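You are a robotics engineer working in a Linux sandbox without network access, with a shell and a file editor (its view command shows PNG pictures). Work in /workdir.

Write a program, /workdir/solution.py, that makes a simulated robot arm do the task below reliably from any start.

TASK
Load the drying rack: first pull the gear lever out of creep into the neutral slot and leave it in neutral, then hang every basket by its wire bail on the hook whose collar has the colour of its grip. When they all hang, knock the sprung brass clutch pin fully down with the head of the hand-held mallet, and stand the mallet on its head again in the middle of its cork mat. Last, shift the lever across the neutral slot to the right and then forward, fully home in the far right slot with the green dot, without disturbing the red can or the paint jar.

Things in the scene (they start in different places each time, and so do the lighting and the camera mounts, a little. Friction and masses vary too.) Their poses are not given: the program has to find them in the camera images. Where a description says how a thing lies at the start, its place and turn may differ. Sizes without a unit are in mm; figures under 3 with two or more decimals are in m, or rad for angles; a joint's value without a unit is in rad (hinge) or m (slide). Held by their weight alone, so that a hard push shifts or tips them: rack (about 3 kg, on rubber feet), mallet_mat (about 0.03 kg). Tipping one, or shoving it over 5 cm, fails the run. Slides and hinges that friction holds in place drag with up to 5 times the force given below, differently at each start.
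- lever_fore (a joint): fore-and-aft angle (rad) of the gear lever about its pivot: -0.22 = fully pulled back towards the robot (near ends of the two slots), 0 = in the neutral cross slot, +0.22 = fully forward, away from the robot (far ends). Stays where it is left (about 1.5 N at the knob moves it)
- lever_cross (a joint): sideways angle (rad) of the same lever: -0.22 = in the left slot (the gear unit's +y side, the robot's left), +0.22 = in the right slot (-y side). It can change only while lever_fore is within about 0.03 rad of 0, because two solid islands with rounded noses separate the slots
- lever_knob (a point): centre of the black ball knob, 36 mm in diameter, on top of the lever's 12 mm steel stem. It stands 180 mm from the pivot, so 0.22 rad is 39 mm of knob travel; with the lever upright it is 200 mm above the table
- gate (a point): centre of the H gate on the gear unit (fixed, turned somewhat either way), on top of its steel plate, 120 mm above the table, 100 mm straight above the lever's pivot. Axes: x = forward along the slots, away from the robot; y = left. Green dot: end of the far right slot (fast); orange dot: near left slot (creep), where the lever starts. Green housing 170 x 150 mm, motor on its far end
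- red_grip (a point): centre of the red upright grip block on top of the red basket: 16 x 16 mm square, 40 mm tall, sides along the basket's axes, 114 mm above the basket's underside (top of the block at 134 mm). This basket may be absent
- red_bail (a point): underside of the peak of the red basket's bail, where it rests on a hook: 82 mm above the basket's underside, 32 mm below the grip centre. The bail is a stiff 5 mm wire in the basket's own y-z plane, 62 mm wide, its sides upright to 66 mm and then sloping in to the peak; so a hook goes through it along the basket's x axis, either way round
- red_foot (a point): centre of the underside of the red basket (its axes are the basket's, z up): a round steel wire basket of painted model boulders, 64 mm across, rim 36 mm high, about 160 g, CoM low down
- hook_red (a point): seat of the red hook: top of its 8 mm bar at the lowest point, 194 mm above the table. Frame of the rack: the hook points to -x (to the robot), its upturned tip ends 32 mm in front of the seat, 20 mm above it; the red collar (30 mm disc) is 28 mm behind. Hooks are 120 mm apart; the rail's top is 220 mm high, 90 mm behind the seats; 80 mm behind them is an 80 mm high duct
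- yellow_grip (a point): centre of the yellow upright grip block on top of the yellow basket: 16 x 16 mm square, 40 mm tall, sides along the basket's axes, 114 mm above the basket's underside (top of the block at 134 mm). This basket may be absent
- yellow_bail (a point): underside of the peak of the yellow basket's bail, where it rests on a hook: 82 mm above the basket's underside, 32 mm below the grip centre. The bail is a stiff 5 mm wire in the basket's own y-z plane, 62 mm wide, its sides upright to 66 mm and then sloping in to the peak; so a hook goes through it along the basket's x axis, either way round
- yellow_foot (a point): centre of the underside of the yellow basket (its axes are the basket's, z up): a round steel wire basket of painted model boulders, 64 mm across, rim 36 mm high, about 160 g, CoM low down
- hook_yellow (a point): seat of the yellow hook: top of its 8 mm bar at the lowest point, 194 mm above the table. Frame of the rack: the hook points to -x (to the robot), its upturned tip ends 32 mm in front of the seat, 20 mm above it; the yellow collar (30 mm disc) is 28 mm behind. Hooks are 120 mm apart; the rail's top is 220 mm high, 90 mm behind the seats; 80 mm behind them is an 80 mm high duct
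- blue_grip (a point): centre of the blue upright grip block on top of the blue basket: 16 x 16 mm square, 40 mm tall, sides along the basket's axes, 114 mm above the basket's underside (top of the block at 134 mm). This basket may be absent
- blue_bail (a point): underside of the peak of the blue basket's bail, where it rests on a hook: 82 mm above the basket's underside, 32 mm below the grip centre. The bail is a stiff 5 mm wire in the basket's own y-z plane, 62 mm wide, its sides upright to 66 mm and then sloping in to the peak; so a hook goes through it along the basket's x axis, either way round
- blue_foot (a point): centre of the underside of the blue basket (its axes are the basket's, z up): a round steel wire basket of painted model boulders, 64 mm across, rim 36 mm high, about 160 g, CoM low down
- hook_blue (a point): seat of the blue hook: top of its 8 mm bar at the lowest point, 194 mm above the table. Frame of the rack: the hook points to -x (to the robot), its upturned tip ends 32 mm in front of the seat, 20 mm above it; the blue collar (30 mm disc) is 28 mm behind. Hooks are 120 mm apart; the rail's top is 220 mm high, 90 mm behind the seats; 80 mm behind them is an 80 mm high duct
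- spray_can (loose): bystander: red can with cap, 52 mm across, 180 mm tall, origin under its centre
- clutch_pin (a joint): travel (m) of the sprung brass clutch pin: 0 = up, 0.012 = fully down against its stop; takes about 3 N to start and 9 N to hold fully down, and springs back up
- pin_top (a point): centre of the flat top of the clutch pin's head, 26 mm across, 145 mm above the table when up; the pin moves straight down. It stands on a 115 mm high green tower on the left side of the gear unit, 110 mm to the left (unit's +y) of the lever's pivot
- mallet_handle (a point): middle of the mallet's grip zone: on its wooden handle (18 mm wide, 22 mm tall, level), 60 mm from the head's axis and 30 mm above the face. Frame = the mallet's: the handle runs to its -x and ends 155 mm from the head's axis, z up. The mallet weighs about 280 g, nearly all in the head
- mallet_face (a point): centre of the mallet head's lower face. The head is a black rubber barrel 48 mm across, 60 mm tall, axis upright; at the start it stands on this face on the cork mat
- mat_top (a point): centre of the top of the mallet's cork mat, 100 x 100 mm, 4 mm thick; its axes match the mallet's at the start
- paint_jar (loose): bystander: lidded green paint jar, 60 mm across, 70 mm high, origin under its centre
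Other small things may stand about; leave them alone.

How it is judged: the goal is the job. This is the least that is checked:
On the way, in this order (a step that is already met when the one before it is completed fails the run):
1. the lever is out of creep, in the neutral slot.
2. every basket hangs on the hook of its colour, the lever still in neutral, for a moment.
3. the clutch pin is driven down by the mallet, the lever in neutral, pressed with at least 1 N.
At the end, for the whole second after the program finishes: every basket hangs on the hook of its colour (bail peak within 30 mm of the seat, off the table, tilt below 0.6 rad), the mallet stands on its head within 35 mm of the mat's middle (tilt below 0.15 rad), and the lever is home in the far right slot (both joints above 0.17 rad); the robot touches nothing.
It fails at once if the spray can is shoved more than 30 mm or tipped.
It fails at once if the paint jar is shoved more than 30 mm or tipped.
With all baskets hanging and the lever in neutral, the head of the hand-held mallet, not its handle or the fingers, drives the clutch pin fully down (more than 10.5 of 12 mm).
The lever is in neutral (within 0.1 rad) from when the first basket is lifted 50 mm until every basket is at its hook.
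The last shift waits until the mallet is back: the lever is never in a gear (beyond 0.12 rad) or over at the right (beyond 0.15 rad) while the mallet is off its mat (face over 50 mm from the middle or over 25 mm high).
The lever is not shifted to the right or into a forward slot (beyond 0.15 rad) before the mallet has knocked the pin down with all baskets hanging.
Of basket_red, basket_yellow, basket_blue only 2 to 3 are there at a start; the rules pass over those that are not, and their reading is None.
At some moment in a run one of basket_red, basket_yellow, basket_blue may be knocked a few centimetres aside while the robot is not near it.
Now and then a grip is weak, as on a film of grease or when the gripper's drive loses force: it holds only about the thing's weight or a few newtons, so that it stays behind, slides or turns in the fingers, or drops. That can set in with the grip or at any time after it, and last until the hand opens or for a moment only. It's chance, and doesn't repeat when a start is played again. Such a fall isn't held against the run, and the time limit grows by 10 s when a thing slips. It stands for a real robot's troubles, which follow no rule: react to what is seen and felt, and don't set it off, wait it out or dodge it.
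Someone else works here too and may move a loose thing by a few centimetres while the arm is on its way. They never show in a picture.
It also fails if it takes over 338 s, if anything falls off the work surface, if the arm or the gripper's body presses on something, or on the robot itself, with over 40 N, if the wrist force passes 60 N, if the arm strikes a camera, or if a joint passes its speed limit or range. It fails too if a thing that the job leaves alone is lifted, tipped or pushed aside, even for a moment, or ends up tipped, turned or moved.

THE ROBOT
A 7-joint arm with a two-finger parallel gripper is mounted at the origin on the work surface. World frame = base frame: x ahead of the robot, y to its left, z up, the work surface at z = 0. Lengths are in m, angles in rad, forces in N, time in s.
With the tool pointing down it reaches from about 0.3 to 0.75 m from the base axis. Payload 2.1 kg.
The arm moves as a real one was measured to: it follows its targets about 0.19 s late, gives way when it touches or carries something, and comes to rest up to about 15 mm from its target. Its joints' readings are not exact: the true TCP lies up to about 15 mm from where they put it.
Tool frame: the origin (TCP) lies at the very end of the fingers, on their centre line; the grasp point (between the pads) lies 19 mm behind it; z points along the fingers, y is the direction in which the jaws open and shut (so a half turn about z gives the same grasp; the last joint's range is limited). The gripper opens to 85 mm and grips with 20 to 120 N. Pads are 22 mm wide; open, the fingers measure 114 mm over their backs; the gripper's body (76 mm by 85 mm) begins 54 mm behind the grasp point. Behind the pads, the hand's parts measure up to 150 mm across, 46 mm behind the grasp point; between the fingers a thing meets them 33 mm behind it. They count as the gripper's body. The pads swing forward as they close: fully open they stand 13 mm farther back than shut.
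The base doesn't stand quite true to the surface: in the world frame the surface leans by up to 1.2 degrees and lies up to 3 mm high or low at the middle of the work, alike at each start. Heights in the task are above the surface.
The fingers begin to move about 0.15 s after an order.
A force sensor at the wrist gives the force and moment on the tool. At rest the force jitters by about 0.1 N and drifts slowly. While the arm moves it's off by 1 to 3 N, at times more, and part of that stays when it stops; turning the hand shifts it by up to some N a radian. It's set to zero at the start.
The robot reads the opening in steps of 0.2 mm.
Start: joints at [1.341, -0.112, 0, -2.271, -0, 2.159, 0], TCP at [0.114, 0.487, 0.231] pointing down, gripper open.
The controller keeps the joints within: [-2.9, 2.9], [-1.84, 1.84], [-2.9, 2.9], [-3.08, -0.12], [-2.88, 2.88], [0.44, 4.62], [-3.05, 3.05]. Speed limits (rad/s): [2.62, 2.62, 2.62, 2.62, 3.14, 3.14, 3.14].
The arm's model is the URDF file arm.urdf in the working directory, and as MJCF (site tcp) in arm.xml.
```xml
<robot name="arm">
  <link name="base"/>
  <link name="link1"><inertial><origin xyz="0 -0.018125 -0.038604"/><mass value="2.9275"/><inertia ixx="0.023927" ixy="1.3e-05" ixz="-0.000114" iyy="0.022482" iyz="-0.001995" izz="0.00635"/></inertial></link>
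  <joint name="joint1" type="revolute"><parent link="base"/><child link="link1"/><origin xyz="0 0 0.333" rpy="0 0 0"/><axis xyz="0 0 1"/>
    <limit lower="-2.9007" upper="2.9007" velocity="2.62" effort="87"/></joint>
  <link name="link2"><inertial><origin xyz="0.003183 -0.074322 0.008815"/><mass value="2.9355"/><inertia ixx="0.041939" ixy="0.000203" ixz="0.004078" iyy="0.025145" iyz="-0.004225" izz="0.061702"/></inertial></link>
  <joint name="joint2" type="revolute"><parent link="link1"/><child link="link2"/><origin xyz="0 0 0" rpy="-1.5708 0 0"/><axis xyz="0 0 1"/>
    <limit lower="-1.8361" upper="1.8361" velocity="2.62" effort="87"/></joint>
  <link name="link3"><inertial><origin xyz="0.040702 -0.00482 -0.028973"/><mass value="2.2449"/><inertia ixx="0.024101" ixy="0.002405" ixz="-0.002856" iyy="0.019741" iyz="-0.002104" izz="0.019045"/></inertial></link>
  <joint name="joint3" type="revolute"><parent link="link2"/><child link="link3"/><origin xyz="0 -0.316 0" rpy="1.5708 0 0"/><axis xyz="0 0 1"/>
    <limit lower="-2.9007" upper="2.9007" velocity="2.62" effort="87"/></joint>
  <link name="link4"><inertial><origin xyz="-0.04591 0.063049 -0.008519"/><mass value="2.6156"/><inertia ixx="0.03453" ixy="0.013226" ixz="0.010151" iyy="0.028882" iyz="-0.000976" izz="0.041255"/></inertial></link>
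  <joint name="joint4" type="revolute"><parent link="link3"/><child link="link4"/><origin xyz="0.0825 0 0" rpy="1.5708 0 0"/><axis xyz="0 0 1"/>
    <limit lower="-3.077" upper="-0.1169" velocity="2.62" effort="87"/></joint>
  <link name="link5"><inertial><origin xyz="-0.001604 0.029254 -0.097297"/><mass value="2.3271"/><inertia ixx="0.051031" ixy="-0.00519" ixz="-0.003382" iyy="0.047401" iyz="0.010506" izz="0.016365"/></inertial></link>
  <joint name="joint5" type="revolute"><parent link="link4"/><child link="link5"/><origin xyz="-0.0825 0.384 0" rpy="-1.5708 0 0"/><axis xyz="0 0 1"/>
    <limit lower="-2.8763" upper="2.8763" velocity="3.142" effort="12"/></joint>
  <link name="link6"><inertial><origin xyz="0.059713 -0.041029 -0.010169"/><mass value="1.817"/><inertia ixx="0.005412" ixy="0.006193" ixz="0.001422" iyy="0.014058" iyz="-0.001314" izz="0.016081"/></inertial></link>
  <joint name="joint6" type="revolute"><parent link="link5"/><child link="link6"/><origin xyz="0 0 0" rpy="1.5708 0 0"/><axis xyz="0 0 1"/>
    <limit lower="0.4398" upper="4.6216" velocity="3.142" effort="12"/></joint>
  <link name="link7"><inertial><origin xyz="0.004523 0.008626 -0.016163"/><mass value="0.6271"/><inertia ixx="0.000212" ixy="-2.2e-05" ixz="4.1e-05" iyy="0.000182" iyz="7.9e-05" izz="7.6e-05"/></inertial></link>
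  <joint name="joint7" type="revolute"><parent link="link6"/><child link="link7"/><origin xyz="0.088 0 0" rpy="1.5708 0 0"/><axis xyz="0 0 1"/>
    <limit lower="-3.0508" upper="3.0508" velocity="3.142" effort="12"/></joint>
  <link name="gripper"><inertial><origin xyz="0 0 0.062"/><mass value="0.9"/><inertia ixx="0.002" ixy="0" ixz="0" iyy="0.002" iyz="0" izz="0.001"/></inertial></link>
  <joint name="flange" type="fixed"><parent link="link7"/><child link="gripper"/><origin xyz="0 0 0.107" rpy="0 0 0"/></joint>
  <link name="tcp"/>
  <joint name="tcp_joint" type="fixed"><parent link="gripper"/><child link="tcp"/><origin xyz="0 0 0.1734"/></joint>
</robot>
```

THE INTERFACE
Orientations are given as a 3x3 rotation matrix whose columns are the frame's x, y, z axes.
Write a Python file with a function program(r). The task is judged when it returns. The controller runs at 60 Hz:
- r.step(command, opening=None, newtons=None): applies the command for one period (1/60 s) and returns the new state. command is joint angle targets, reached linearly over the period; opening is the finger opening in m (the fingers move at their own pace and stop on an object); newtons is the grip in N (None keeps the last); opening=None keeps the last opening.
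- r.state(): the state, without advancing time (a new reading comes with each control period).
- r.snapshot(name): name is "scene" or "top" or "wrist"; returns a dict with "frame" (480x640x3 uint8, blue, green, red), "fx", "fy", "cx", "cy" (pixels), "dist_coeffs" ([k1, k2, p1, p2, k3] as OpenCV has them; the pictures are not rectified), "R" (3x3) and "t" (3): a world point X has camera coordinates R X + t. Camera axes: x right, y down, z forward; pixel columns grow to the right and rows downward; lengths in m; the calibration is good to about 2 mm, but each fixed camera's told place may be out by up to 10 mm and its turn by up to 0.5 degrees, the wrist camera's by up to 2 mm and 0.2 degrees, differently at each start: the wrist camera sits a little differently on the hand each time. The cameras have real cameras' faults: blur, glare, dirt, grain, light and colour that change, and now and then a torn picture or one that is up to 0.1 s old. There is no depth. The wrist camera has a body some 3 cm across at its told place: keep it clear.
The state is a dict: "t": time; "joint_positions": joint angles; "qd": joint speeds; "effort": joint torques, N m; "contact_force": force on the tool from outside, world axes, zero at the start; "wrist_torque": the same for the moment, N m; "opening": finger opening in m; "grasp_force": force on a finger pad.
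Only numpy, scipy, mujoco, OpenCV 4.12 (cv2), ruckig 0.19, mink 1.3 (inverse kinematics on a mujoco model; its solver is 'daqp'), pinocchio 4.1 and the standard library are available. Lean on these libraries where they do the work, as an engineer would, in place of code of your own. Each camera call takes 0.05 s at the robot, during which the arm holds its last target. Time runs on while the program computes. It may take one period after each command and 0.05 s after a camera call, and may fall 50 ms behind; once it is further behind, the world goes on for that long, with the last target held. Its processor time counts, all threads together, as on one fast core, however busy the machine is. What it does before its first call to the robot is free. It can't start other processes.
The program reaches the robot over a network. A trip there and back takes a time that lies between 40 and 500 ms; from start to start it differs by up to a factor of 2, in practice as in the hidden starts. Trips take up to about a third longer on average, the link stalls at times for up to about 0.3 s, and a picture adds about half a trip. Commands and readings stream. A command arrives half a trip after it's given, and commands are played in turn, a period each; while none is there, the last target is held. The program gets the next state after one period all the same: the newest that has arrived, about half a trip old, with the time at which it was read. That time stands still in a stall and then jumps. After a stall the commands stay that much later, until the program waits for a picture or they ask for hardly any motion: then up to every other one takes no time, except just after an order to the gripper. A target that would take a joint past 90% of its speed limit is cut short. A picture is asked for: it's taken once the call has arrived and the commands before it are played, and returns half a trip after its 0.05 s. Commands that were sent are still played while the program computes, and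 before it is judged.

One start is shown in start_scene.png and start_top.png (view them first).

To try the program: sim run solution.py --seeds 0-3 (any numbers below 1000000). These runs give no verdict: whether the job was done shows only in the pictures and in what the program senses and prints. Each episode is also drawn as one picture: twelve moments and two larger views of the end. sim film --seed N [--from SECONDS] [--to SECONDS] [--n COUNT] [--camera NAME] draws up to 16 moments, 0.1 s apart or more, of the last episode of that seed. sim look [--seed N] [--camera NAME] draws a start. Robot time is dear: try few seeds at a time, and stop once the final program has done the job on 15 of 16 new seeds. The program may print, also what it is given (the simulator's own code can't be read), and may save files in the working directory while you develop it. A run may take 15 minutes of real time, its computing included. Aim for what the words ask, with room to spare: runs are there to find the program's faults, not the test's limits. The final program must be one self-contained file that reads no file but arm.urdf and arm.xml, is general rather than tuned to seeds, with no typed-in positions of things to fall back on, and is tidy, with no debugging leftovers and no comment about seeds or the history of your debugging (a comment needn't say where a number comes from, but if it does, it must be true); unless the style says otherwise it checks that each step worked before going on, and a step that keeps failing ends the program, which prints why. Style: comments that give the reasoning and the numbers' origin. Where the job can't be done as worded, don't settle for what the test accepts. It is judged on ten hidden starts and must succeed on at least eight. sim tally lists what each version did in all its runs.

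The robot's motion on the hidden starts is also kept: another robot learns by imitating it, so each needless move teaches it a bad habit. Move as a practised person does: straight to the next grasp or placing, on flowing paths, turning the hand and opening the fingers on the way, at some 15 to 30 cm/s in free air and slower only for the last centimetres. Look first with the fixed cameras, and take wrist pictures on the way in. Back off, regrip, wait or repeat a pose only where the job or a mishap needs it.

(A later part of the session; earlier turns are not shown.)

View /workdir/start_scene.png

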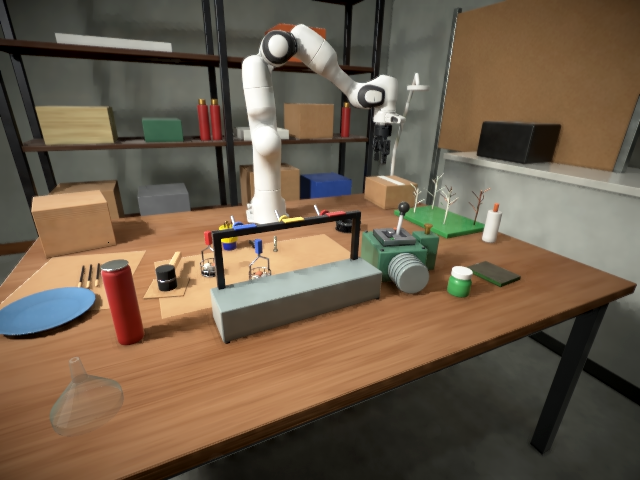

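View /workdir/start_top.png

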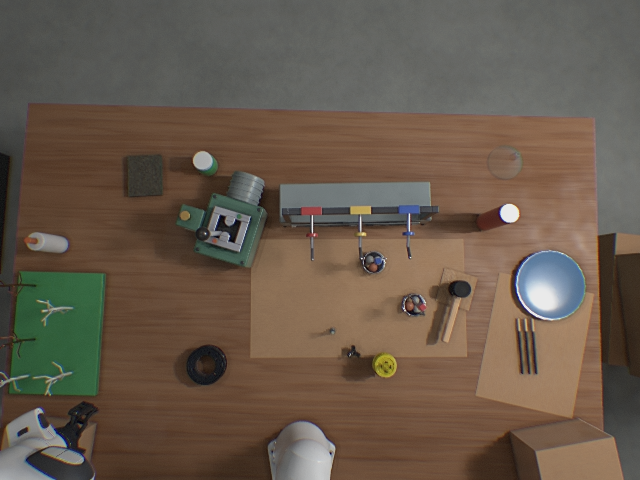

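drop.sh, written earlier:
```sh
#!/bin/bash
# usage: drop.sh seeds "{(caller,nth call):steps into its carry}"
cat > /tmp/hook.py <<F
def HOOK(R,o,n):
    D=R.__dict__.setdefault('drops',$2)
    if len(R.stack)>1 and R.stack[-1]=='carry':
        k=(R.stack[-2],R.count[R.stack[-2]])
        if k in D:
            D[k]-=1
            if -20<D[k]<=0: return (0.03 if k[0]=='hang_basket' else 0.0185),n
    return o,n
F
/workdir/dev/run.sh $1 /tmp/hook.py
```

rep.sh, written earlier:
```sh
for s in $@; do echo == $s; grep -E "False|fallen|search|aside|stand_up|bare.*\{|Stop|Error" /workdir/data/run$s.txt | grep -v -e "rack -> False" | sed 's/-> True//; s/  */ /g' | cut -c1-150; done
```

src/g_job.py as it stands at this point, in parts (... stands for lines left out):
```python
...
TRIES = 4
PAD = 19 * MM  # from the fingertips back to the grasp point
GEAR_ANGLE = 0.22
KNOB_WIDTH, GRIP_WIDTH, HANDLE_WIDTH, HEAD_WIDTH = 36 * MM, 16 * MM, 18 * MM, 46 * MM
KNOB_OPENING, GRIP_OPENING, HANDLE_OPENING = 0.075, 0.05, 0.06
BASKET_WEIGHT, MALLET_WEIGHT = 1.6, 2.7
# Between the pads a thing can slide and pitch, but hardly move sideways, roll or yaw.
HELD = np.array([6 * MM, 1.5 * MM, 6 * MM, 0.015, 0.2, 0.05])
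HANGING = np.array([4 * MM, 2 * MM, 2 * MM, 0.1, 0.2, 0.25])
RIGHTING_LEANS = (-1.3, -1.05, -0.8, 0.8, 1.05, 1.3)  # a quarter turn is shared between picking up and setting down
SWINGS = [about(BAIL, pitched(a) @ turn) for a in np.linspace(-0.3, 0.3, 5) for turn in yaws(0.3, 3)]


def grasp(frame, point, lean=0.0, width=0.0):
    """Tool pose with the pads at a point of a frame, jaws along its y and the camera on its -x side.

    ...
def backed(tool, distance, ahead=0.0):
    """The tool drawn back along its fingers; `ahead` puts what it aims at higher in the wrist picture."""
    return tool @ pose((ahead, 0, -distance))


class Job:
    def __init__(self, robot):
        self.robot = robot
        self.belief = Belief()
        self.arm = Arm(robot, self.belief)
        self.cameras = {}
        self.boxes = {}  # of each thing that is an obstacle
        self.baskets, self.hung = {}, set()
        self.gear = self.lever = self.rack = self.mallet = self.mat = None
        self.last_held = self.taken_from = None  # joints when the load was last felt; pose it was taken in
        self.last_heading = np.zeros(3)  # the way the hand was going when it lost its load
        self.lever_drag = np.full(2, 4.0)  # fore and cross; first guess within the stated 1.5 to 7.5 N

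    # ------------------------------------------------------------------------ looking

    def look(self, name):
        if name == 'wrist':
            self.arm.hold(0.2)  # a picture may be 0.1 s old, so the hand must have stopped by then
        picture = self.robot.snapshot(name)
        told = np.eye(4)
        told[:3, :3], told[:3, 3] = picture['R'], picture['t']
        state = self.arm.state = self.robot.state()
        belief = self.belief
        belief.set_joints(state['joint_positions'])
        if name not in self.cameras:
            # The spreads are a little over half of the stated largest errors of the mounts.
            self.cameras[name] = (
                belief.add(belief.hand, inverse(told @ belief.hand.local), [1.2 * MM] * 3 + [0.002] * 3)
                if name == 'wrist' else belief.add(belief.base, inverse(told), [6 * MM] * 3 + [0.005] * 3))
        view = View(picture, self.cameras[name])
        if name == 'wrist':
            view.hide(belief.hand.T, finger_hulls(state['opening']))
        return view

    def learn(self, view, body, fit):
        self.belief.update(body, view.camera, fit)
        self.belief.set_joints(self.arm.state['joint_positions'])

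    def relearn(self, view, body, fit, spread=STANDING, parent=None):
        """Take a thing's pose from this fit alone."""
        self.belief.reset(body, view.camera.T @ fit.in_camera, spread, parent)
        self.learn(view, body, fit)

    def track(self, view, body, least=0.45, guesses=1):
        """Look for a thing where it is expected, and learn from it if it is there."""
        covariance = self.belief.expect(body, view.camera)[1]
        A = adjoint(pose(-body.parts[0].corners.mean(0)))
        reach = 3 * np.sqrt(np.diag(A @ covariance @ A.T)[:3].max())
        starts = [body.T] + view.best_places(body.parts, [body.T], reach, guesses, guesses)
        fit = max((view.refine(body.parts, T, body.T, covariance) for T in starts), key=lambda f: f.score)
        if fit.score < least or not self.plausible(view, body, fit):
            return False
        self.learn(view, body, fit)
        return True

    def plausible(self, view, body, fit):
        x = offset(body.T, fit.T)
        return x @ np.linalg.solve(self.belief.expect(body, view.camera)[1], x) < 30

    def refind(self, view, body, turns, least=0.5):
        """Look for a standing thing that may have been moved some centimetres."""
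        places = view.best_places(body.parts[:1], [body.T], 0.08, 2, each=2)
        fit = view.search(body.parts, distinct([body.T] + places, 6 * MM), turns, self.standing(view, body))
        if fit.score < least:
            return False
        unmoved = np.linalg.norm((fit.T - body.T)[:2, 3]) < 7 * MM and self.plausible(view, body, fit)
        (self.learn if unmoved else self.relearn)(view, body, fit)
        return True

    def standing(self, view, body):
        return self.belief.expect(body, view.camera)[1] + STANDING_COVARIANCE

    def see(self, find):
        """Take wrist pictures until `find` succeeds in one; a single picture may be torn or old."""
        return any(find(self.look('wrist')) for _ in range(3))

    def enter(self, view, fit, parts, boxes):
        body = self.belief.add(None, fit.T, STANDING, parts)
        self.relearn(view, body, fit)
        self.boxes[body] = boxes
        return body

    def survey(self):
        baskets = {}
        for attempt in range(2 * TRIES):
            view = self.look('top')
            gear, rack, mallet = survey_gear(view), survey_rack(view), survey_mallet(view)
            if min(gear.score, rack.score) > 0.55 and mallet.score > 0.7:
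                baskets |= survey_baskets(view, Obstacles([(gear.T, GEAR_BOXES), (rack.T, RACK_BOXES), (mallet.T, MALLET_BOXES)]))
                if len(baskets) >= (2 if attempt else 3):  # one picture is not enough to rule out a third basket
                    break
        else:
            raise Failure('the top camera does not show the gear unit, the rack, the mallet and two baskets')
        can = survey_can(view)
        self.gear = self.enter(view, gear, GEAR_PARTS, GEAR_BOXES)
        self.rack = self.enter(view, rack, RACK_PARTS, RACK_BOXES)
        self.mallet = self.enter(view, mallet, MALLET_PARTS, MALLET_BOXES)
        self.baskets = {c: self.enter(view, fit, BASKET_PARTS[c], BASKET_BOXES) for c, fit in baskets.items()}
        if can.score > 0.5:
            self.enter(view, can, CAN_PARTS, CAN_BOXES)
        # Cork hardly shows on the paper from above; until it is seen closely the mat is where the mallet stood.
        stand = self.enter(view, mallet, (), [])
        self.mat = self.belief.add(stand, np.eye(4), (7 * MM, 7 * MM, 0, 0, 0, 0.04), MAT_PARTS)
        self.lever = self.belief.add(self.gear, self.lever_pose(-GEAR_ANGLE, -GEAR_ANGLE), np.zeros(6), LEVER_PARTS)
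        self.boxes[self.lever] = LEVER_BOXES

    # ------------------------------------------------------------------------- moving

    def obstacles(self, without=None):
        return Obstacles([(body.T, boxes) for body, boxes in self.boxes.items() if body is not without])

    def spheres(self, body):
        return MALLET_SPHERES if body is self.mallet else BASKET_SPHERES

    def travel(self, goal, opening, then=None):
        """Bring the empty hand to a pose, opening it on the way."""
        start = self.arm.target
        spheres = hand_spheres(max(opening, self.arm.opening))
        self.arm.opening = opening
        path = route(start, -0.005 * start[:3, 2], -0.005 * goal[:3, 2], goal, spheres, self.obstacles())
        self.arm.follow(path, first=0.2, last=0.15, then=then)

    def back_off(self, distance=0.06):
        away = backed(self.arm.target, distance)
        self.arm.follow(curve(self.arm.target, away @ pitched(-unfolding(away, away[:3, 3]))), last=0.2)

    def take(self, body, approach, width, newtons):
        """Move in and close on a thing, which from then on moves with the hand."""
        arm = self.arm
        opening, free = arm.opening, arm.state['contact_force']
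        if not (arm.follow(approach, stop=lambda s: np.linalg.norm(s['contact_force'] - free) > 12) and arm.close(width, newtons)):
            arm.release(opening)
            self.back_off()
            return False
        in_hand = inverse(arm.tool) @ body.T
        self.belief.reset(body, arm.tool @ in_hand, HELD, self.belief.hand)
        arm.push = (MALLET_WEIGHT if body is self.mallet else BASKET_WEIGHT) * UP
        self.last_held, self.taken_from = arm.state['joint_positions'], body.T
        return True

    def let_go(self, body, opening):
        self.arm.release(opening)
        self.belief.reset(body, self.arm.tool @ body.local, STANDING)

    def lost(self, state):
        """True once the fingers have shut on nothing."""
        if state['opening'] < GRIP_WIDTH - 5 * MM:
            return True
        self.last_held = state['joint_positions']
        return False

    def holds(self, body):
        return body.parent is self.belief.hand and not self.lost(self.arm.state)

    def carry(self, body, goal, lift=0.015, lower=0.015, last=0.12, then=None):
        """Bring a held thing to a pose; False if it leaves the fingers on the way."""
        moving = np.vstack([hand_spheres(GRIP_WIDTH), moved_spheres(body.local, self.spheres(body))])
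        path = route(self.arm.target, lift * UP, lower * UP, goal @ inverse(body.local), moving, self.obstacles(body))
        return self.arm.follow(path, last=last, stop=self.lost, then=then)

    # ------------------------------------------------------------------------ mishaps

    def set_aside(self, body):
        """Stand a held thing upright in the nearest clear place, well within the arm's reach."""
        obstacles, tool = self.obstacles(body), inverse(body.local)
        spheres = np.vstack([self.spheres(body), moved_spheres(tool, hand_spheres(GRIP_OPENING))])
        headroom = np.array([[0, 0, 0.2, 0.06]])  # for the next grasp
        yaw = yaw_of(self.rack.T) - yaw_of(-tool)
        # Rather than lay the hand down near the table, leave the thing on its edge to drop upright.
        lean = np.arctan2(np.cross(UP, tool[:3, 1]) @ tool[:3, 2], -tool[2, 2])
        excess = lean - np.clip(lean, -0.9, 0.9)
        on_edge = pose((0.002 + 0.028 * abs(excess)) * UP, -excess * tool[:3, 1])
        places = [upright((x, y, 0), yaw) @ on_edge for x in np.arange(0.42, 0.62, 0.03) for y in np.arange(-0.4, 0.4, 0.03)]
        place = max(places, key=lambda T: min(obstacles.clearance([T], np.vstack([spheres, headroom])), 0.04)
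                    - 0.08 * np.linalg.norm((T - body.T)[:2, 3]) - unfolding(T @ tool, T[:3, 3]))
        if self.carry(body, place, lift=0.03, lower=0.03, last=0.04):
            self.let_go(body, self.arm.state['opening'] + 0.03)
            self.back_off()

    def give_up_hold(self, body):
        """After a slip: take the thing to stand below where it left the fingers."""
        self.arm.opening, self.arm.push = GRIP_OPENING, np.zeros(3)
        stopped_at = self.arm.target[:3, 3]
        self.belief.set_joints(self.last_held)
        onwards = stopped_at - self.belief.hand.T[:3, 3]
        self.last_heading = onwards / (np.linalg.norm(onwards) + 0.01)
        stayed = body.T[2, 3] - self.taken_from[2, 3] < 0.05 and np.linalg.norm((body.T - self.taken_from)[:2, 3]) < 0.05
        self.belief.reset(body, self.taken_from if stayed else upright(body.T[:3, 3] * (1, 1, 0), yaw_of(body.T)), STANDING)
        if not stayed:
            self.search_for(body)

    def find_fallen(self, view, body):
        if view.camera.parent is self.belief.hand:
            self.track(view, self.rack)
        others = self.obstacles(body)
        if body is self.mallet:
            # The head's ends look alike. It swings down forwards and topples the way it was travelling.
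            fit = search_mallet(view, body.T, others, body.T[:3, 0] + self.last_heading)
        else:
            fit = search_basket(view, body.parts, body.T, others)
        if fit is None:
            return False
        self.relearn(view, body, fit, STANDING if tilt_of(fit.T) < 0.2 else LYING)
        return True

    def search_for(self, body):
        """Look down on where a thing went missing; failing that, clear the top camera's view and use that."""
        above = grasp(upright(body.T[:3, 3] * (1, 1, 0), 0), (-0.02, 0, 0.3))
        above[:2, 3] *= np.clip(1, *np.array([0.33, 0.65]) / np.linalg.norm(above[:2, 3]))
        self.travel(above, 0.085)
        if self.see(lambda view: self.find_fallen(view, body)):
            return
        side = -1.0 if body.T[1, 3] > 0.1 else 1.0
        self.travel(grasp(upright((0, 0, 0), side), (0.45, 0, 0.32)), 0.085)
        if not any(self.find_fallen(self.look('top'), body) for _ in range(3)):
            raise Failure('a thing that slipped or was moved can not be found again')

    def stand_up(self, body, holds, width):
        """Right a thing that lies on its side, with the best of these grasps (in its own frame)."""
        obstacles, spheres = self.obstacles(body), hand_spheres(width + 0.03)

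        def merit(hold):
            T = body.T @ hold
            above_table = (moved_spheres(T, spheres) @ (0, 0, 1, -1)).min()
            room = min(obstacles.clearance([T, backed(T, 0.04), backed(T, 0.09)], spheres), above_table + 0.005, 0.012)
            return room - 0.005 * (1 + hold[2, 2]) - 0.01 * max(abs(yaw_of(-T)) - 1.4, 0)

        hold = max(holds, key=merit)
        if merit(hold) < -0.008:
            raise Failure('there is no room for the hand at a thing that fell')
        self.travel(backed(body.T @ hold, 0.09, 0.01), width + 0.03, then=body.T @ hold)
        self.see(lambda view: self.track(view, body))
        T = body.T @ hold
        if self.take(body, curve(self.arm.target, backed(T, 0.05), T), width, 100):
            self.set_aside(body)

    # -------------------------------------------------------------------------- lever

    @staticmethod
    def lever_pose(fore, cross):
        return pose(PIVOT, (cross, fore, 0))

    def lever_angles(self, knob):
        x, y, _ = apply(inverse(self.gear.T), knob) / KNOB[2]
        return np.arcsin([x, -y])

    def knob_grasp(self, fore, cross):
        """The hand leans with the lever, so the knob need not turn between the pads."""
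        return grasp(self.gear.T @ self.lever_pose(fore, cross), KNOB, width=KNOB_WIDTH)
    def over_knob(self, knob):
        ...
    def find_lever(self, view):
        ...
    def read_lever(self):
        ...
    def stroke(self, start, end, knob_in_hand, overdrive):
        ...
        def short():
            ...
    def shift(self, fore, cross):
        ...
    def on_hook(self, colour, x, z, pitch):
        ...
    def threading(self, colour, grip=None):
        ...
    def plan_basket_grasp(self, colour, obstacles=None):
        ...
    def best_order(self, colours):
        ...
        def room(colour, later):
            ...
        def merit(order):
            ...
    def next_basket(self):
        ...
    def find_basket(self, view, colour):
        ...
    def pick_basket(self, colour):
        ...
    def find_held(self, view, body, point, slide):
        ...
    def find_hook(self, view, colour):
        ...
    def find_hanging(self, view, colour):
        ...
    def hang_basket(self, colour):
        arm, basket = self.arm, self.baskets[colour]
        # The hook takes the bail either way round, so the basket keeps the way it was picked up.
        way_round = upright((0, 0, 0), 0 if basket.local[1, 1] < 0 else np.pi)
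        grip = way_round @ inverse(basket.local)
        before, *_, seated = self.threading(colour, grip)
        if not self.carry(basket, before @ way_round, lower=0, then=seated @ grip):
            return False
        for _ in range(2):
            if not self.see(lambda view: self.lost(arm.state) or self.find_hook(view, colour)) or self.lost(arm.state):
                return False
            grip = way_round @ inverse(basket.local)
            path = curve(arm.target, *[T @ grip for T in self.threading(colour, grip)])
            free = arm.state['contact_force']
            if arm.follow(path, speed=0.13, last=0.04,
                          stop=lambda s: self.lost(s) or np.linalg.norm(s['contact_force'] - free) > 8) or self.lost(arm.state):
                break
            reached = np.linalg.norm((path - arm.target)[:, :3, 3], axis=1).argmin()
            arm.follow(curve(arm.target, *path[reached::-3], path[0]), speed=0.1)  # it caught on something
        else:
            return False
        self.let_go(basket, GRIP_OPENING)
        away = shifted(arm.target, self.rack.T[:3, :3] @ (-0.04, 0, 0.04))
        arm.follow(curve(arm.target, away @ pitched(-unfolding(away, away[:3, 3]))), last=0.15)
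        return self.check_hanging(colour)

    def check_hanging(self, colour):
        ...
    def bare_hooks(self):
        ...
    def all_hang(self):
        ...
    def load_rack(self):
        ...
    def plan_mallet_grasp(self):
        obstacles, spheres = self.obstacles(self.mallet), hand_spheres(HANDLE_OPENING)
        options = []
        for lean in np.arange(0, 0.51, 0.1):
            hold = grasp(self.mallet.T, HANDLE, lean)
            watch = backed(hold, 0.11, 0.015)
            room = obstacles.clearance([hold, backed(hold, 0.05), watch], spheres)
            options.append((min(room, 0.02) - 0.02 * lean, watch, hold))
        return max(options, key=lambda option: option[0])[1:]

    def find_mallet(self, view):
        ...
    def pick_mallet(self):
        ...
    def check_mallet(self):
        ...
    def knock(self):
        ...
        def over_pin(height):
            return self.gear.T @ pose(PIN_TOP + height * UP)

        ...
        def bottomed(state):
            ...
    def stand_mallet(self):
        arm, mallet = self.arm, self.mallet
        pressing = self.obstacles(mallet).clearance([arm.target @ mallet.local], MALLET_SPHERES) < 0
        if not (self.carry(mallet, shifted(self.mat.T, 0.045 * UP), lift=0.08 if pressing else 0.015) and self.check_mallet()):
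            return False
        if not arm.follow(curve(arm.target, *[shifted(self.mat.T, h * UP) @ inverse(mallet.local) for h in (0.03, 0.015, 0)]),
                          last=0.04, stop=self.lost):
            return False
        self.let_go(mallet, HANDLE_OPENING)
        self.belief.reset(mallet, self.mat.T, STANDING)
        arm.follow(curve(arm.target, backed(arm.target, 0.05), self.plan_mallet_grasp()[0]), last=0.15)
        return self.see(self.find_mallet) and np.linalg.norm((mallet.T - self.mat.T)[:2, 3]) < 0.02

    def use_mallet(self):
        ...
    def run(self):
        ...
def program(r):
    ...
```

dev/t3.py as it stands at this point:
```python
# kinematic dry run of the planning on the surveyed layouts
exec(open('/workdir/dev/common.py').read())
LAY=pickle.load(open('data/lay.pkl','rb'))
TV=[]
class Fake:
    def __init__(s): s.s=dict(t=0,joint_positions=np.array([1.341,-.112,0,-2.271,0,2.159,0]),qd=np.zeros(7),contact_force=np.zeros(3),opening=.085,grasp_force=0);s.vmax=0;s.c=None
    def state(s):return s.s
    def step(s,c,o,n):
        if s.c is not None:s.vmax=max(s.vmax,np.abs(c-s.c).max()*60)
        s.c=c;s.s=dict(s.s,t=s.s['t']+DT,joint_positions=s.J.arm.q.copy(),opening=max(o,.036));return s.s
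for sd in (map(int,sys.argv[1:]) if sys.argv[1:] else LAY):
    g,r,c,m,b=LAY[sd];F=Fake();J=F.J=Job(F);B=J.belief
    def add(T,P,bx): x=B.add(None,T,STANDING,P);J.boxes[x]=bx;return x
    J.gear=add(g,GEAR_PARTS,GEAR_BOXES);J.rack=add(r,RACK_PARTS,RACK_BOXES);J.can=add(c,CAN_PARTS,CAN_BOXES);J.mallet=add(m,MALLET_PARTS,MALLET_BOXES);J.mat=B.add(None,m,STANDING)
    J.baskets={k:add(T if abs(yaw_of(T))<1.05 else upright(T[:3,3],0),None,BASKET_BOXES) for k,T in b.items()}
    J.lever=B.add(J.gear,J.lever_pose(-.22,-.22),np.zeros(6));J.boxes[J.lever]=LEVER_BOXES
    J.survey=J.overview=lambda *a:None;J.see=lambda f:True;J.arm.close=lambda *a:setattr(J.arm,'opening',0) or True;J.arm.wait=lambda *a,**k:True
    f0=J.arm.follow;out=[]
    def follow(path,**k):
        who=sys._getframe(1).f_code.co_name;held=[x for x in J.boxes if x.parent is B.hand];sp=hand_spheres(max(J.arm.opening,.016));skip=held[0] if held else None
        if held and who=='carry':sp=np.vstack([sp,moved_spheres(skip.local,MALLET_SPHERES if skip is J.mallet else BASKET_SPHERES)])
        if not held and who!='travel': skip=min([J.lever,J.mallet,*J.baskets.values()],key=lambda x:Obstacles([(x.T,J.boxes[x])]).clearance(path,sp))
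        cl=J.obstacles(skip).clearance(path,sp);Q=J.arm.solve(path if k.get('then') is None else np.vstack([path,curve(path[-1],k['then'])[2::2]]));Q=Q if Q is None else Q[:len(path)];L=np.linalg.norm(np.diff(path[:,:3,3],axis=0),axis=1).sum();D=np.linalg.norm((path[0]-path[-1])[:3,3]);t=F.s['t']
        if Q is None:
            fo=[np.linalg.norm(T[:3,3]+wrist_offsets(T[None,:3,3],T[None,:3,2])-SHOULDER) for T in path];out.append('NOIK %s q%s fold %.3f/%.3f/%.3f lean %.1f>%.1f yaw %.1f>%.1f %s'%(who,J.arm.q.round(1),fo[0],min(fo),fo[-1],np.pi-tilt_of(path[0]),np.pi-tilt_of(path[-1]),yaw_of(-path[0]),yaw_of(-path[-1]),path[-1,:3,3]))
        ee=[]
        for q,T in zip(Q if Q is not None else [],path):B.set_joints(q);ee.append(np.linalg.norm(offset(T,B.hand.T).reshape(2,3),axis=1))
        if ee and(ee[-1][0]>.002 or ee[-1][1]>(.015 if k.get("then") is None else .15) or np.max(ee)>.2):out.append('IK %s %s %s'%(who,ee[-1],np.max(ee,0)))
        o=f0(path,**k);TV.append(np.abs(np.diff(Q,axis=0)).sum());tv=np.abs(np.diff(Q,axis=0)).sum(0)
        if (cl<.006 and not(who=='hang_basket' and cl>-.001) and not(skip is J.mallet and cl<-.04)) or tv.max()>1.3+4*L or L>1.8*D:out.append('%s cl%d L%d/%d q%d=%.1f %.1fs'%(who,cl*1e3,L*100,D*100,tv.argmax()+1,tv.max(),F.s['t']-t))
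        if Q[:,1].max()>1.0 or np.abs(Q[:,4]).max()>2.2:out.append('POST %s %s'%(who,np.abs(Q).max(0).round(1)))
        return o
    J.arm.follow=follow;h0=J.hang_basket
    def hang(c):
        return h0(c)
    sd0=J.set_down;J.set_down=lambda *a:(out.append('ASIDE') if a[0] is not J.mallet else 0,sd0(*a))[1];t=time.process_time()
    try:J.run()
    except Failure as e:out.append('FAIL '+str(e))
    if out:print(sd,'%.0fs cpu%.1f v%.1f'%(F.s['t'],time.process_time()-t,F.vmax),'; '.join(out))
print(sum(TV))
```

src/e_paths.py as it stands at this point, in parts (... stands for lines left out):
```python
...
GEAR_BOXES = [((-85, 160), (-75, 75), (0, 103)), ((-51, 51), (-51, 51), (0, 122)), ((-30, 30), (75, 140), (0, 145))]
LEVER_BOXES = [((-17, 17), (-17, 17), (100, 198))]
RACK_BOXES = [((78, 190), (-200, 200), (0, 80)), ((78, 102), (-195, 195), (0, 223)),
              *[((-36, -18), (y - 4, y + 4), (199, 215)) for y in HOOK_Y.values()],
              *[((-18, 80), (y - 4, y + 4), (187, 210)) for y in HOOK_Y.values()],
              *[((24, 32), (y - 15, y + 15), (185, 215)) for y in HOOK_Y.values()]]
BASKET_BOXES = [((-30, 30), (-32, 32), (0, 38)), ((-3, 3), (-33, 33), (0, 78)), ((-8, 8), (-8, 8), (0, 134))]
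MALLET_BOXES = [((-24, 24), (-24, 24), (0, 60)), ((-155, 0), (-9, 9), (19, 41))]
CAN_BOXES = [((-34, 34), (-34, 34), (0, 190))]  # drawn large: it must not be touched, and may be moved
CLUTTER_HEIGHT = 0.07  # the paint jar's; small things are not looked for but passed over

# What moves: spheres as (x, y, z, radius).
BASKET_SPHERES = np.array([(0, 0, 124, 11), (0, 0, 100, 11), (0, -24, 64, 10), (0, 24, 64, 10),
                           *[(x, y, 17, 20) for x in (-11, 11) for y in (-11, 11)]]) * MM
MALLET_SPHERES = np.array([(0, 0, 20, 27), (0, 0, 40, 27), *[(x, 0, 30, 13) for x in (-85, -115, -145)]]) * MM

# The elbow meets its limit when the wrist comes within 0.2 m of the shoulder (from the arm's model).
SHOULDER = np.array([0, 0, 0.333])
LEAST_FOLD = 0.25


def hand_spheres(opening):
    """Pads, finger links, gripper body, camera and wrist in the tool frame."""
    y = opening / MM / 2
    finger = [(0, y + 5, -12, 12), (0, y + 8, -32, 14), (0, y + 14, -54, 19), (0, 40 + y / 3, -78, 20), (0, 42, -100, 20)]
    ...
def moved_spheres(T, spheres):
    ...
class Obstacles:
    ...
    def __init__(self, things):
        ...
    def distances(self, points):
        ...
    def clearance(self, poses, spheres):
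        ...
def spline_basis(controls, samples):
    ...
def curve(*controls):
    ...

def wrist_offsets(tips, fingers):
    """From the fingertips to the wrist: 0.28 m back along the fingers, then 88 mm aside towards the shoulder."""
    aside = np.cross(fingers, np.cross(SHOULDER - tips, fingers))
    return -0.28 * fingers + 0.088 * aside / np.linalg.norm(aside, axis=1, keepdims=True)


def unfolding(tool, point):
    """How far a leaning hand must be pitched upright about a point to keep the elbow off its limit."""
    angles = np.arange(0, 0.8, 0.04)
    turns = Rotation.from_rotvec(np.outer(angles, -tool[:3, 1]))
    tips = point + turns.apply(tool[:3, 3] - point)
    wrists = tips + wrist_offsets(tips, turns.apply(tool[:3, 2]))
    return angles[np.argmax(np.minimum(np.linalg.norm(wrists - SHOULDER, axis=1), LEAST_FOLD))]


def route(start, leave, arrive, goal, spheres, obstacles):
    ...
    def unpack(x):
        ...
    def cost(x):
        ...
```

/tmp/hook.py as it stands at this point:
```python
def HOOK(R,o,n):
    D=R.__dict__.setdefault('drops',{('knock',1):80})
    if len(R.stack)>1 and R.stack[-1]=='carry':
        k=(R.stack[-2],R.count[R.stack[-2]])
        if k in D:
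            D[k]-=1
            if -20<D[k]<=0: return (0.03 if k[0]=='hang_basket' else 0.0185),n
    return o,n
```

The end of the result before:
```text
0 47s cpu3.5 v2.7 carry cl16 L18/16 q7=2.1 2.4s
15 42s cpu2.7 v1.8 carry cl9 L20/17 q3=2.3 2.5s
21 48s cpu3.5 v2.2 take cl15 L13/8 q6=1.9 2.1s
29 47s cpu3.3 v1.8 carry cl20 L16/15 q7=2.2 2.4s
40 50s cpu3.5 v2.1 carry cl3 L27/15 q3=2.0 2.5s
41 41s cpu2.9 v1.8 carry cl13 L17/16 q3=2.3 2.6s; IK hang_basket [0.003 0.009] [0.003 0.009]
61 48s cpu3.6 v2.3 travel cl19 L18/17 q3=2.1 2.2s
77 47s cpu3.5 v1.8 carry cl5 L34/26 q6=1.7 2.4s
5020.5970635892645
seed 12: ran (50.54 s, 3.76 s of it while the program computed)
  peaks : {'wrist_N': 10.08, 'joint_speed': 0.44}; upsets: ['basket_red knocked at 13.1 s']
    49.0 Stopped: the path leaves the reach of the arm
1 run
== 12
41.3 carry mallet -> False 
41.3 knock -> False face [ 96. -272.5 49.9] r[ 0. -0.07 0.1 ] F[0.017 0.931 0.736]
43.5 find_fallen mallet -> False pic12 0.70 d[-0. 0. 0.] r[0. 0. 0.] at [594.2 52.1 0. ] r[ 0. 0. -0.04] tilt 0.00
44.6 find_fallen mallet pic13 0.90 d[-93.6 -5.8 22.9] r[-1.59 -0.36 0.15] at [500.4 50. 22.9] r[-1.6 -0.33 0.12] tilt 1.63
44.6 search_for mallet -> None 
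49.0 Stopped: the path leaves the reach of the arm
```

```bash
cd /workdir; export OMP_NUM_THREADS=1; tail -5 data/run12.txt | cut -c1-120; python - <<'E'
exec(open('dev/ed.py').read())
s=open('src/g_job.py').read()
i=s.index("        places = [upright((x, y, 0), yaw) @ on_edge");j=s.index("            self.let_go(body, self.arm.state")
s=s[:i]+'''        places = [upright((x, y, 0), yaw + turn) @ on_edge for turn in (-1.2, 0, 1.2)
                  for x in np.arange(0.42, 0.62, 0.035) for y in np.arange(-0.4, 0.4, 0.035)]

        def merit(T):
            hand = T @ tool
            turning = np.linalg.norm(offset(now, hand)[3:])
            return (min(obstacles.clearance([T], spheres), 0.04) - 0.08 * np.linalg.norm((T - body.T)[:2, 3])
                    - 0.005 * turning - 0.01 * abs(np.sin(yaw_of(T))) - 0.02 * (body is self.mallet and T[0, 0] < 0)
                    - unfolding(hand, T[:3, 3]))

        if self.carry(body, max(places, key=merit), lift=0.04, lower=0.03, last=0.04):
'''+s[j:]
open('src/g_job.py','w').write(s)
edit('src/g_job.py',("""        obstacles, tool = self.obstacles(body), inverse(body.local)
        spheres = np.vstack([self.spheres(body), moved_spheres(tool, hand_spheres(GRIP_OPENING))])
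        headroom = np.array([[0, 0, 0.2, 0.06]])  # for the next grasp
""","""        now, obstacles, tool = self.arm.target, self.obstacles(body), inverse(body.local)
        headroom = (0, 0, 0.2, 0.06)  # for the next grasp
        spheres = np.vstack([self.spheres(body), moved_spheres(tool, hand_spheres(GRIP_OPENING)), headroom])
"""),
("""        for lean in np.arange(0, 0.51, 0.1):
            hold = grasp(self.mallet.T, HANDLE, lean)
            watch = backed(hold, 0.11, 0.015)
""","""        # After a fall the head may point at the robot; the hand then takes the handle the other way round.
        half_turn = upright(HANDLE, np.pi if self.mallet.T[0, 0] < -0.4 else 0)
        for lean in np.arange(0, 0.71, 0.1):
            hold = grasp(self.mallet.T @ half_turn, (0, 0, 0), lean)
            watch = backed(hold, 0.11, 0.015)
"""),
("""            return self.gear.T @ pose(PIN_TOP + height * UP)
""","""            return self.gear.T @ pose(PIN_TOP + height * UP) @ self.way_round(mallet)
"""),
("        if not (self.carry(mallet, shifted(self.mat.T, 0.045 * UP),","        home = self.mat.T @ self.way_round(mallet)\n        if not (self.carry(mallet, shifted(home, 0.045 * UP),"),("shifted(self.mat.T, h * UP)","shifted(home, h * UP)"),("self.belief.reset(mallet, self.mat.T, STANDING)","self.belief.reset(mallet, home, STANDING)"),
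("""        # The hook takes the bail either way round, so the basket keeps the way it was picked up.
        way_round = upright((0, 0, 0), 0 if basket.local[1, 1] < 0 else np.pi)
""","        way_round = self.way_round(basket)\n"),
("    def carry(self",'''    @staticmethod
    def way_round(body):
        """Hook, pin and mat take a thing either way round, so it keeps the way it was picked up."""
        return upright((0, 0, 0), 0 if body.local[1, 1] < 0 else np.pi)

    def carry(self'''))
s=open('dev/t3.py').read()
s=s.replace("    try:J.run()\n","""    rg=np.random.default_rng(sd);isM=sd%2;k=list(J.baskets)[0];body=J.mallet if isM else J.baskets[k]
    for c_,b_ in J.baskets.items():
        if b_ is not body:B.reset(b_,J.on_hook(c_,0,0,0),np.zeros(6),J.rack);J.hung.add(c_)
    while 1:
        T=upright((rg.uniform(.38,.55),rg.uniform(-.3,.1),.024 if isM else .032),rg.uniform(-1.5,1.5) if isM else rg.uniform(-3.1,3.1))
        T=T@pose(turn=(np.pi/2*rg.choice([-1,1]),0,0))@pose(-.03*UP) if isM else T@pitched(np.pi/2)@upright(-.05*UP,rg.uniform(-3,3))
        if J.obstacles(body).clearance([T],J.spheres(body))>.01:break
    body.local=T;lg=J.let_go
    def let_go(b,o):
        lg(b,o)
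        if b.T[2,3]<.05:
            if tilt_of(b.T)>.45:out.append('TILT')
            b.local=upright(b.T[:3,3]*(1,1,0),np.arctan2(b.T[1,0],b.T[0,0]))
    J.let_go=let_go
    try:J.travel(grasp(pose((.45,0,0)),(0,0,.3)),.08);J.use_mallet() if isM else J.load_rack()
""").replace("    if out:print","    out=[o for o in out if o[:4] in('NOIK','FAIL','TILT') or 'cl-' in o and 'cl-4' not in o]\n    if out:print")
open('dev/t4.py','w').write(s)
E
python dev/t4.py | cut -c1-190
```

```text
46.2 travel -> None 
47.0 track mallet -> True pic14 0.84 d[ 4.3 -1.4  1.1] r[ 0.03 -0.    0.03]
48.9 take mallet -> True open 44.2
49.0 Stopped: the path leaves the reach of the arm
49.0 cal [ 0.972 -0.192 -0.459 -5.808 16.822 -4.233 13.703  0.163] [500.   -0.    1.2] r[0.01 0.01 0.  ] [0.007 0.007 0.
1 22s cpu1.4 v2.0 knock cl-11 L8/8 q6=0.2 1.1s; knock cl-11 L9/9 q6=0.3 1.0s
3 24s cpu1.4 v1.6 knock cl-11 L8/8 q6=0.2 1.1s; knock cl-11 L10/10 q6=0.2 1.0s
5 3s cpu0.1 v1.0 FAIL there is no room for the hand at a thing that fell
7 23s cpu1.4 v1.8 travel cl-2 L23/20 q2=0.6 1.3s; knock cl-11 L8/8 q6=0.2 1.1s; knock cl-11 L10/10 q6=0.2 1.0s
8 3s cpu0.1 v1.0 FAIL there is no room for the hand at a thing that fell
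9 3s cpu0.1 v1.0 FAIL there is no room for the hand at a thing that fell
11 3s cpu0.1 v1.0 FAIL there is no room for the hand at a thing that fell
13 3s cpu0.1 v1.0 FAIL there is no room for the hand at a thing that fell
15 22s cpu1.4 v1.7 knock cl-11 L8/8 q6=0.2 1.1s; knock cl-11 L10/10 q6=0.2 1.0s
17 24s cpu1.4 v1.6 knock cl-11 L8/8 q6=0.2 1.1s; knock cl-11 L10/10 q6=0.2 1.0s
19 22s cpu1.4 v1.5 knock cl-11 L8/8 q6=0.2 1.1s; knock cl-11 L10/10 q6=0.2 1.0s
21 3s cpu0.1 v1.0 FAIL there is no room for the hand at a thing that fell
23 22s cpu1.4 v1.6 knock cl-11 L8/8 q6=0.2 1.1s; knock cl-11 L10/10 q6=0.2 1.0s
24 15s cpu1.3 v1.8 travel cl-1 L24/21 q2=0.7 1.4s; take cl-1 L9/9 q6=0.2 1.0s
25 22s cpu1.4 v1.9 knock cl-11 L8/8 q6=0.3 1.1s; knock cl-11 L10/10 q6=0.3 1.0s
27 22s cpu1.4 v1.9 knock cl-11 L8/8 q6=0.2 1.1s; knock cl-11 L10/10 q6=0.2 1.0s
29 22s cpu1.3 v1.5 knock cl-11 L8/8 q6=0.2 1.1s; knock cl-11 L10/10 q6=0.3 1.0s
30 3s cpu0.2 v1.0 NOIK travel q[ 0.2 -0.3 -0.2 -2.3 -0.1  2.   0.1] fold 0.428/0.156/0.156 lean 0.0>0.9 yaw 0.0>0.6 [ 0.316 -0.165  0.081]; FAIL the path leaves the reach of the arm
31 6s cpu0.6 v1.3 NOIK carry q[-2.4 -0.9  2.1 -2.5 -0.1  3.5  1.4] fold 0.388/0.337/0.675 lean 0.8>0.8 yaw -1.1>-1.1 [ 0.416 -0.357  0.05 ]; FAIL the path leaves the reach of the arm
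33 3s cpu0.1 v1.0 NOIK travel q[ 0.2 -0.3 -0.2 -2.3 -0.1  2.   0.1] fold 0.428/0.167/0.167 lean 0.0>0.8 yaw 0.0>-0.3 [ 0.386 -0.048  0.086]; FAIL the path leaves the reach of the arm
35 3s cpu0.1 v1.0 NOIK travel q[ 0.2 -0.3 -0.2 -2.3 -0.1  2.   0.1] fold 0.428/0.162/0.162 lean 0.0>0.8 yaw 0.0>-0.3 [ 0.366 -0.097  0.086]; FAIL the path leaves the reach of the arm
36 3s cpu0.2 v1.0 NOIK travel q[ 0.2 -0.3 -0.2 -2.3 -0.1  2.   0.1] fold 0.428/0.138/0.138 lean 0.0>0.9 yaw 0.0>-0.7 [ 0.309 -0.097  0.08 ]; FAIL the path leaves the reach of the arm
37 22s cpu1.4 v1.7 knock cl-11 L8/8 q3=0.7 1.3s; knock cl-11 L10/10 q6=0.3 1.0s
38 17s cpu1.4 v1.7 travel cl-3 L25/23 q5=1.9 2.2s
39 24s cpu1.4 v2.1 knock cl-11 L8/8 q6=0.2 1.1s; knock cl-11 L10/10 q6=0.2 1.0s
41 23s cpu1.4 v1.8 knock cl-11 L8/8 q6=0.2 1.1s; knock cl-11 L10/10 q6=0.2 1.0s
43 24s cpu1.4 v2.0 knock cl-11 L8/8 q6=0.2 1.1s; knock cl-11 L9/9 q6=0.2 1.0s
45 3s cpu0.1 v1.0 FAIL there is no room for the hand at a thing that fell
47 22s cpu1.4 v1.5 knock cl-11 L8/8 q6=0.2 1.1s; knock cl-11 L10/10 q6=0.3 1.0s
48 16s cpu1.3 v1.9 travel cl-8 L31/20 q4=0.9 1.6s; take cl-8 L9/9 q6=0.2 1.0s
49 22s cpu1.4 v1.7 knock cl-11 L8/8 q6=0.2 1.1s; knock cl-11 L10/10 q6=0.2 1.0s
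50 3s cpu0.2 v1.0 NOIK travel q[ 0.2 -0.3 -0.2 -2.3 -0.1  2.   0.1] fold 0.428/0.114/0.114 lean 0.0>0.8 yaw 0.0>0.4 [ 0.316 -0.07   0.087]; FAIL the path leaves the reach of the arm
51 3s cpu0.1 v1.0 FAIL there is no room for the hand at a thing that fell
52 3s cpu0.1 v1.0 FAIL there is no room for the hand at a thing that fell
53 22s cpu1.3 v1.7 knock cl-11 L8/8 q6=0.2 1.1s; knock cl-11 L10/10 q6=0.2 1.0s
54 3s cpu0.2 v1.0 NOIK travel q[ 0.2 -0.3 -0.2 -2.3 -0.1  2.   0.1] fold 0.428/0.129/0.129 lean 0.0>0.9 yaw 0.0>0.5 [ 0.313 -0.124  0.084]; FAIL the path leaves the reach of the arm
55 21s cpu1.3 v1.8 knock cl-11 L8/8 q3=0.4 1.1s; knock cl-11 L10/10 q6=0.3 1.0s
57 3s cpu0.1 v1.0 FAIL there is no room for the hand at a thing that fell
58 3s cpu0.2 v1.0 NOIK travel q[ 0.2 -0.3 -0.2 -2.3 -0.1  2.   0.1] fold 0.428/0.428/0.856 lean 0.0>0.9 yaw 0.0>-1.2 [ 0.59  -0.348  0.068]; FAIL the path leaves the reach of the arm
59 3s cpu0.2 v1.0 NOIK travel q[ 0.2 -0.3 -0.2 -2.3 -0.1  2.   0.1] fold 0.428/0.192/0.192 lean 0.0>0.8 yaw 0.0>0.4 [0.413 0.    0.086]; FAIL the path leaves the reach of the arm
60 9s cpu0.7 v1.4 NOIK back_off q[-0.4  0.9 -0.  -1.2 -0.3  1.3 -0.4] fold 0.668/0.668/0.713 lean 0.9>0.9 yaw 0.0>0.0 [ 0.502 -0.293  0.146]; FAIL the path leaves the reach of the arm
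61 3s cpu0.1 v1.0 FAIL there is no room for the hand at a thing that fell
62 3s cpu0.1 v1.0 FAIL there is no room for the hand at a thing that fell
63 24s cpu1.3 v2.6 knock cl-11 L8/8 q6=0.2 1.1s; knock cl-11 L10/10 q6=0.2 1.0s
65 23s cpu1.4 v1.8 knock cl-11 L8/8 q6=0.2 1.1s; knock cl-11 L10/10 q6=0.2 1.0s
66 3s cpu0.2 v1.0 NOIK travel q[ 0.2 -0.3 -0.2 -2.3 -0.1  2.   0.1] fold 0.428/0.232/0.232 lean 0.0>1.0 yaw 0.0>0.5 [ 0.425 -0.039  0.075]; FAIL the path leaves the reach of the arm
67 24s cpu1.4 v1.3 knock cl-11 L8/8 q6=0.2 1.1s; knock cl-11 L9/9 q1=0.3 1.0s
69 3s cpu0.2 v1.0 NOIK travel q[ 0.2 -0.3 -0.2 -2.3 -0.1  2.   0.1] fold 0.428/0.193/0.193 lean 0.0>0.8 yaw 0.0>-0.5 [ 0.413 -0.056  0.086]; FAIL the path leaves the reach of the arm
71 3s cpu0.2 v1.0 NOIK travel q[ 0.2 -0.3 -0.2 -2.3 -0.1  2.   0.1] fold 0.428/0.180/0.180 lean 0.0>0.8 yaw 0.0>-0.8 [ 0.371 -0.037  0.086]; FAIL the path leaves the reach of the arm
72 15s cpu1.3 v1.8 travel cl-7 L48/46 q1=1.4 2.3s
73 22s cpu1.3 v1.6 knock cl-11 L8/8 q6=0.2 1.1s; knock cl-11 L9/9 q6=0.2 1.0s
74 3s cpu0.1 v1.0 NOIK travel q[ 0.2 -0.3 -0.2 -2.3 -0.1  2.   0.1] fold 0.428/0.165/0.165 lean 0.0>0.8 yaw 0.0>0.1 [ 0.37  -0.102  0.09 ]; FAIL the path leaves the reach of the arm
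75 23s cpu1.3 v1.8 knock cl-11 L8/8 q6=0.2 1.1s; knock cl-11 L9/9 q6=0.2 1.0s
76 3s cpu0.1 v1.0 FAIL there is no room for the hand at a thing that fell
77 22s cpu1.3 v1.8 knock cl-11 L8/8 q6=0.2 1.1s; knock cl-11 L10/10 q6=0.2 1.0s
78 3s cpu0.1 v1.0 FAIL there is no room for the hand at a thing that fell
79 24s cpu1.3 v1.6 knock cl-11 L8/8 q6=0.2 1.1s; knock cl-11 L10/10 q6=0.2 1.0s
1902.585172108434
```

```bash
cd /workdir; export OMP_NUM_THREADS=1; python - <<'E'
exec(open('dev/ed.py').read())
edit('src/e_paths.py',("LEAST_FOLD = 0.25","LEAST_FOLD, MOST_FOLD = 0.25, 0.64"),("# The elbow meets its limit when the wrist comes within 0.2 m of the shoulder (from the arm's model).","# By the arm's model the wrist can be 0.20 to 0.72 m from the shoulder; paths keep inside that."),
("def unfolding(",'''def overreach(*tools):
    """By how much these tool poses put the wrist too near the shoulder or too far from it."""
    tips, fingers = np.array(tools)[:, :3, 3], np.array(tools)[:, :3, 2]
    folds = np.linalg.norm(tips + wrist_offsets(tips, fingers) - SHOULDER, axis=1)
    return np.abs(folds - np.clip(folds, LEAST_FOLD, MOST_FOLD)).max()


def unfolding('''))
edit('src/g_job.py',("- unfolding(hand, T[:3, 3]))","- overreach(hand, backed(hand, 0.06)))"),("(-1.3, -1.05, -0.8, 0.8, 1.05, 1.3)  # a","np.outer((-1, 1), (0.8, 1.0, 1.2, 1.4, 1.55)).ravel()  # a"),
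("excess = lean - np.clip(lean, -0.9, 0.9)","excess = np.clip(lean - np.clip(lean, -0.8, 0.8), -0.45, 0.45)"),
("""            return room - 0.005 * (1 + hold[2, 2]) - 0.01 * max(abs(yaw_of(-T)) - 1.4, 0)
""","""            return room - overreach(T, backed(T, 0.09)) - 0.005 * (1 + hold[2, 2]) - 0.005 * max(abs(yaw_of(-T)) - 1.4, 0)
"""))
edit('dev/t4.py',("'cl-4' not in o","'cl-4' not in o and 'knock' not in o"))
E
python dev/t4.py | cut -c1-150;  dev/drop.sh 12 "{('knock',1):80}" | grep -v drawn; bash dev/rep.sh 12; grep -A9 "stand_up" data/run12.txt | cut -c1-120
```

```text
5 3s cpu0.1 v1.0 FAIL there is no room for the hand at a thing that fell
7 23s cpu1.4 v1.4 TILT
8 3s cpu0.1 v1.0 FAIL there is no room for the hand at a thing that fell
9 3s cpu0.1 v1.0 FAIL there is no room for the hand at a thing that fell
11 18s cpu1.2 v1.6 travel cl-2 L24/22 q7=1.1 1.7s; NOIK carry q[ 0.7  0.2 -0.2 -2.  -0.3  2.3  1.1] fold 0.525/0.444/0.444 lean 0.3>0.3 yaw -0.5>-0.1 
13 3s cpu0.1 v1.0 FAIL there is no room for the hand at a thing that fell
15 22s cpu1.4 v1.5 take cl-1 L9/9 q6=0.2 1.0s
17 3s cpu0.1 v1.0 FAIL there is no room for the hand at a thing that fell
21 3s cpu0.1 v1.0 FAIL there is no room for the hand at a thing that fell
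38 17s cpu1.2 v1.7 travel cl-3 L25/23 q5=1.9 2.2s
39 23s cpu1.4 v2.0 TILT
45 3s cpu0.1 v1.0 FAIL there is no room for the hand at a thing that fell
48 16s cpu1.3 v1.8 TILT
50 3s cpu0.1 v1.0 FAIL there is no room for the hand at a thing that fell
51 3s cpu0.1 v1.0 FAIL there is no room for the hand at a thing that fell
52 3s cpu0.1 v1.0 FAIL there is no room for the hand at a thing that fell
57 3s cpu0.1 v1.0 FAIL there is no room for the hand at a thing that fell
61 3s cpu0.1 v1.0 FAIL there is no room for the hand at a thing that fell
62 3s cpu0.1 v1.0 FAIL there is no room for the hand at a thing that fell
69 22s cpu1.3 v1.9 carry cl-14 L103/88 q2=2.6 4.4s; stand_mallet cl-14 L4/4 q2=0.1 0.9s; stand_mallet cl-23 L11/11 q6=0.5 0.9s
72 15s cpu1.2 v1.8 travel cl-7 L48/46 q1=1.4 2.3s
76 3s cpu0.1 v1.0 FAIL there is no room for the hand at a thing that fell
78 16s cpu1.4 v1.9 take cl-3 L9/9 q6=0.2 1.0s; carry cl-2 L26/12 q3=2.0 2.4s; TILT
2208.278622469866
seed 12: ran (84.38 s, 5.14 s of it while the program computed)
  peaks : {'wrist_N': 15.07, 'joint_speed': 0.43}; upsets: ['basket_red knocked at 13.1 s']
    82.8 DONE
1 run
== 12
41.3 carry mallet -> False 
41.3 knock -> False face [ 95.7 -272.2 50.1] r[ 0. -0.07 0.1 ] F[0.046 0.901 0.321]
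43.5 find_fallen mallet -> False pic12 0.69 d[0. 0. 0.] r[0. 0. 0.] at [593.6 52.3 0. ] r[ 0. 0. -0.04] tilt 0.00
44.5 find_fallen mallet -> False pic13 0.67 d[0. 0. 0.] r[0. 0. 0.] at [593.6 52.3 0. ] r[ 0. 0. -0.04] tilt 0.00
45.5 find_fallen mallet -> False pic14 0.69 d[-0. -0. 0.] r[0. 0. 0.] at [593.6 52.3 0. ] r[ 0. 0. -0.04] tilt 0.00
48.6 find_fallen mallet pic15 0.97 d[-96.4 -34.7 -0. ] r[ 0. -0. -0.11] at [495.9 21.6 -0. ] r[ 0. -0. -0.15] tilt 0.00
48.6 search_for mallet -> None 
51.6 track mat -> False pic16 0.00 d[ 0. 0. -0.] r[0. 0. 0.]
54.7 carry mallet -> False 
54.7 knock -> False face [ -13.5 -288.8 -67.3] r[ 0. -0.05 0.01] F[ 0.718 1.183 -0.653]
56.6 track mat -> False pic17 0.00 d[-0. 0. 0.] r[0. 0. 0.]
```

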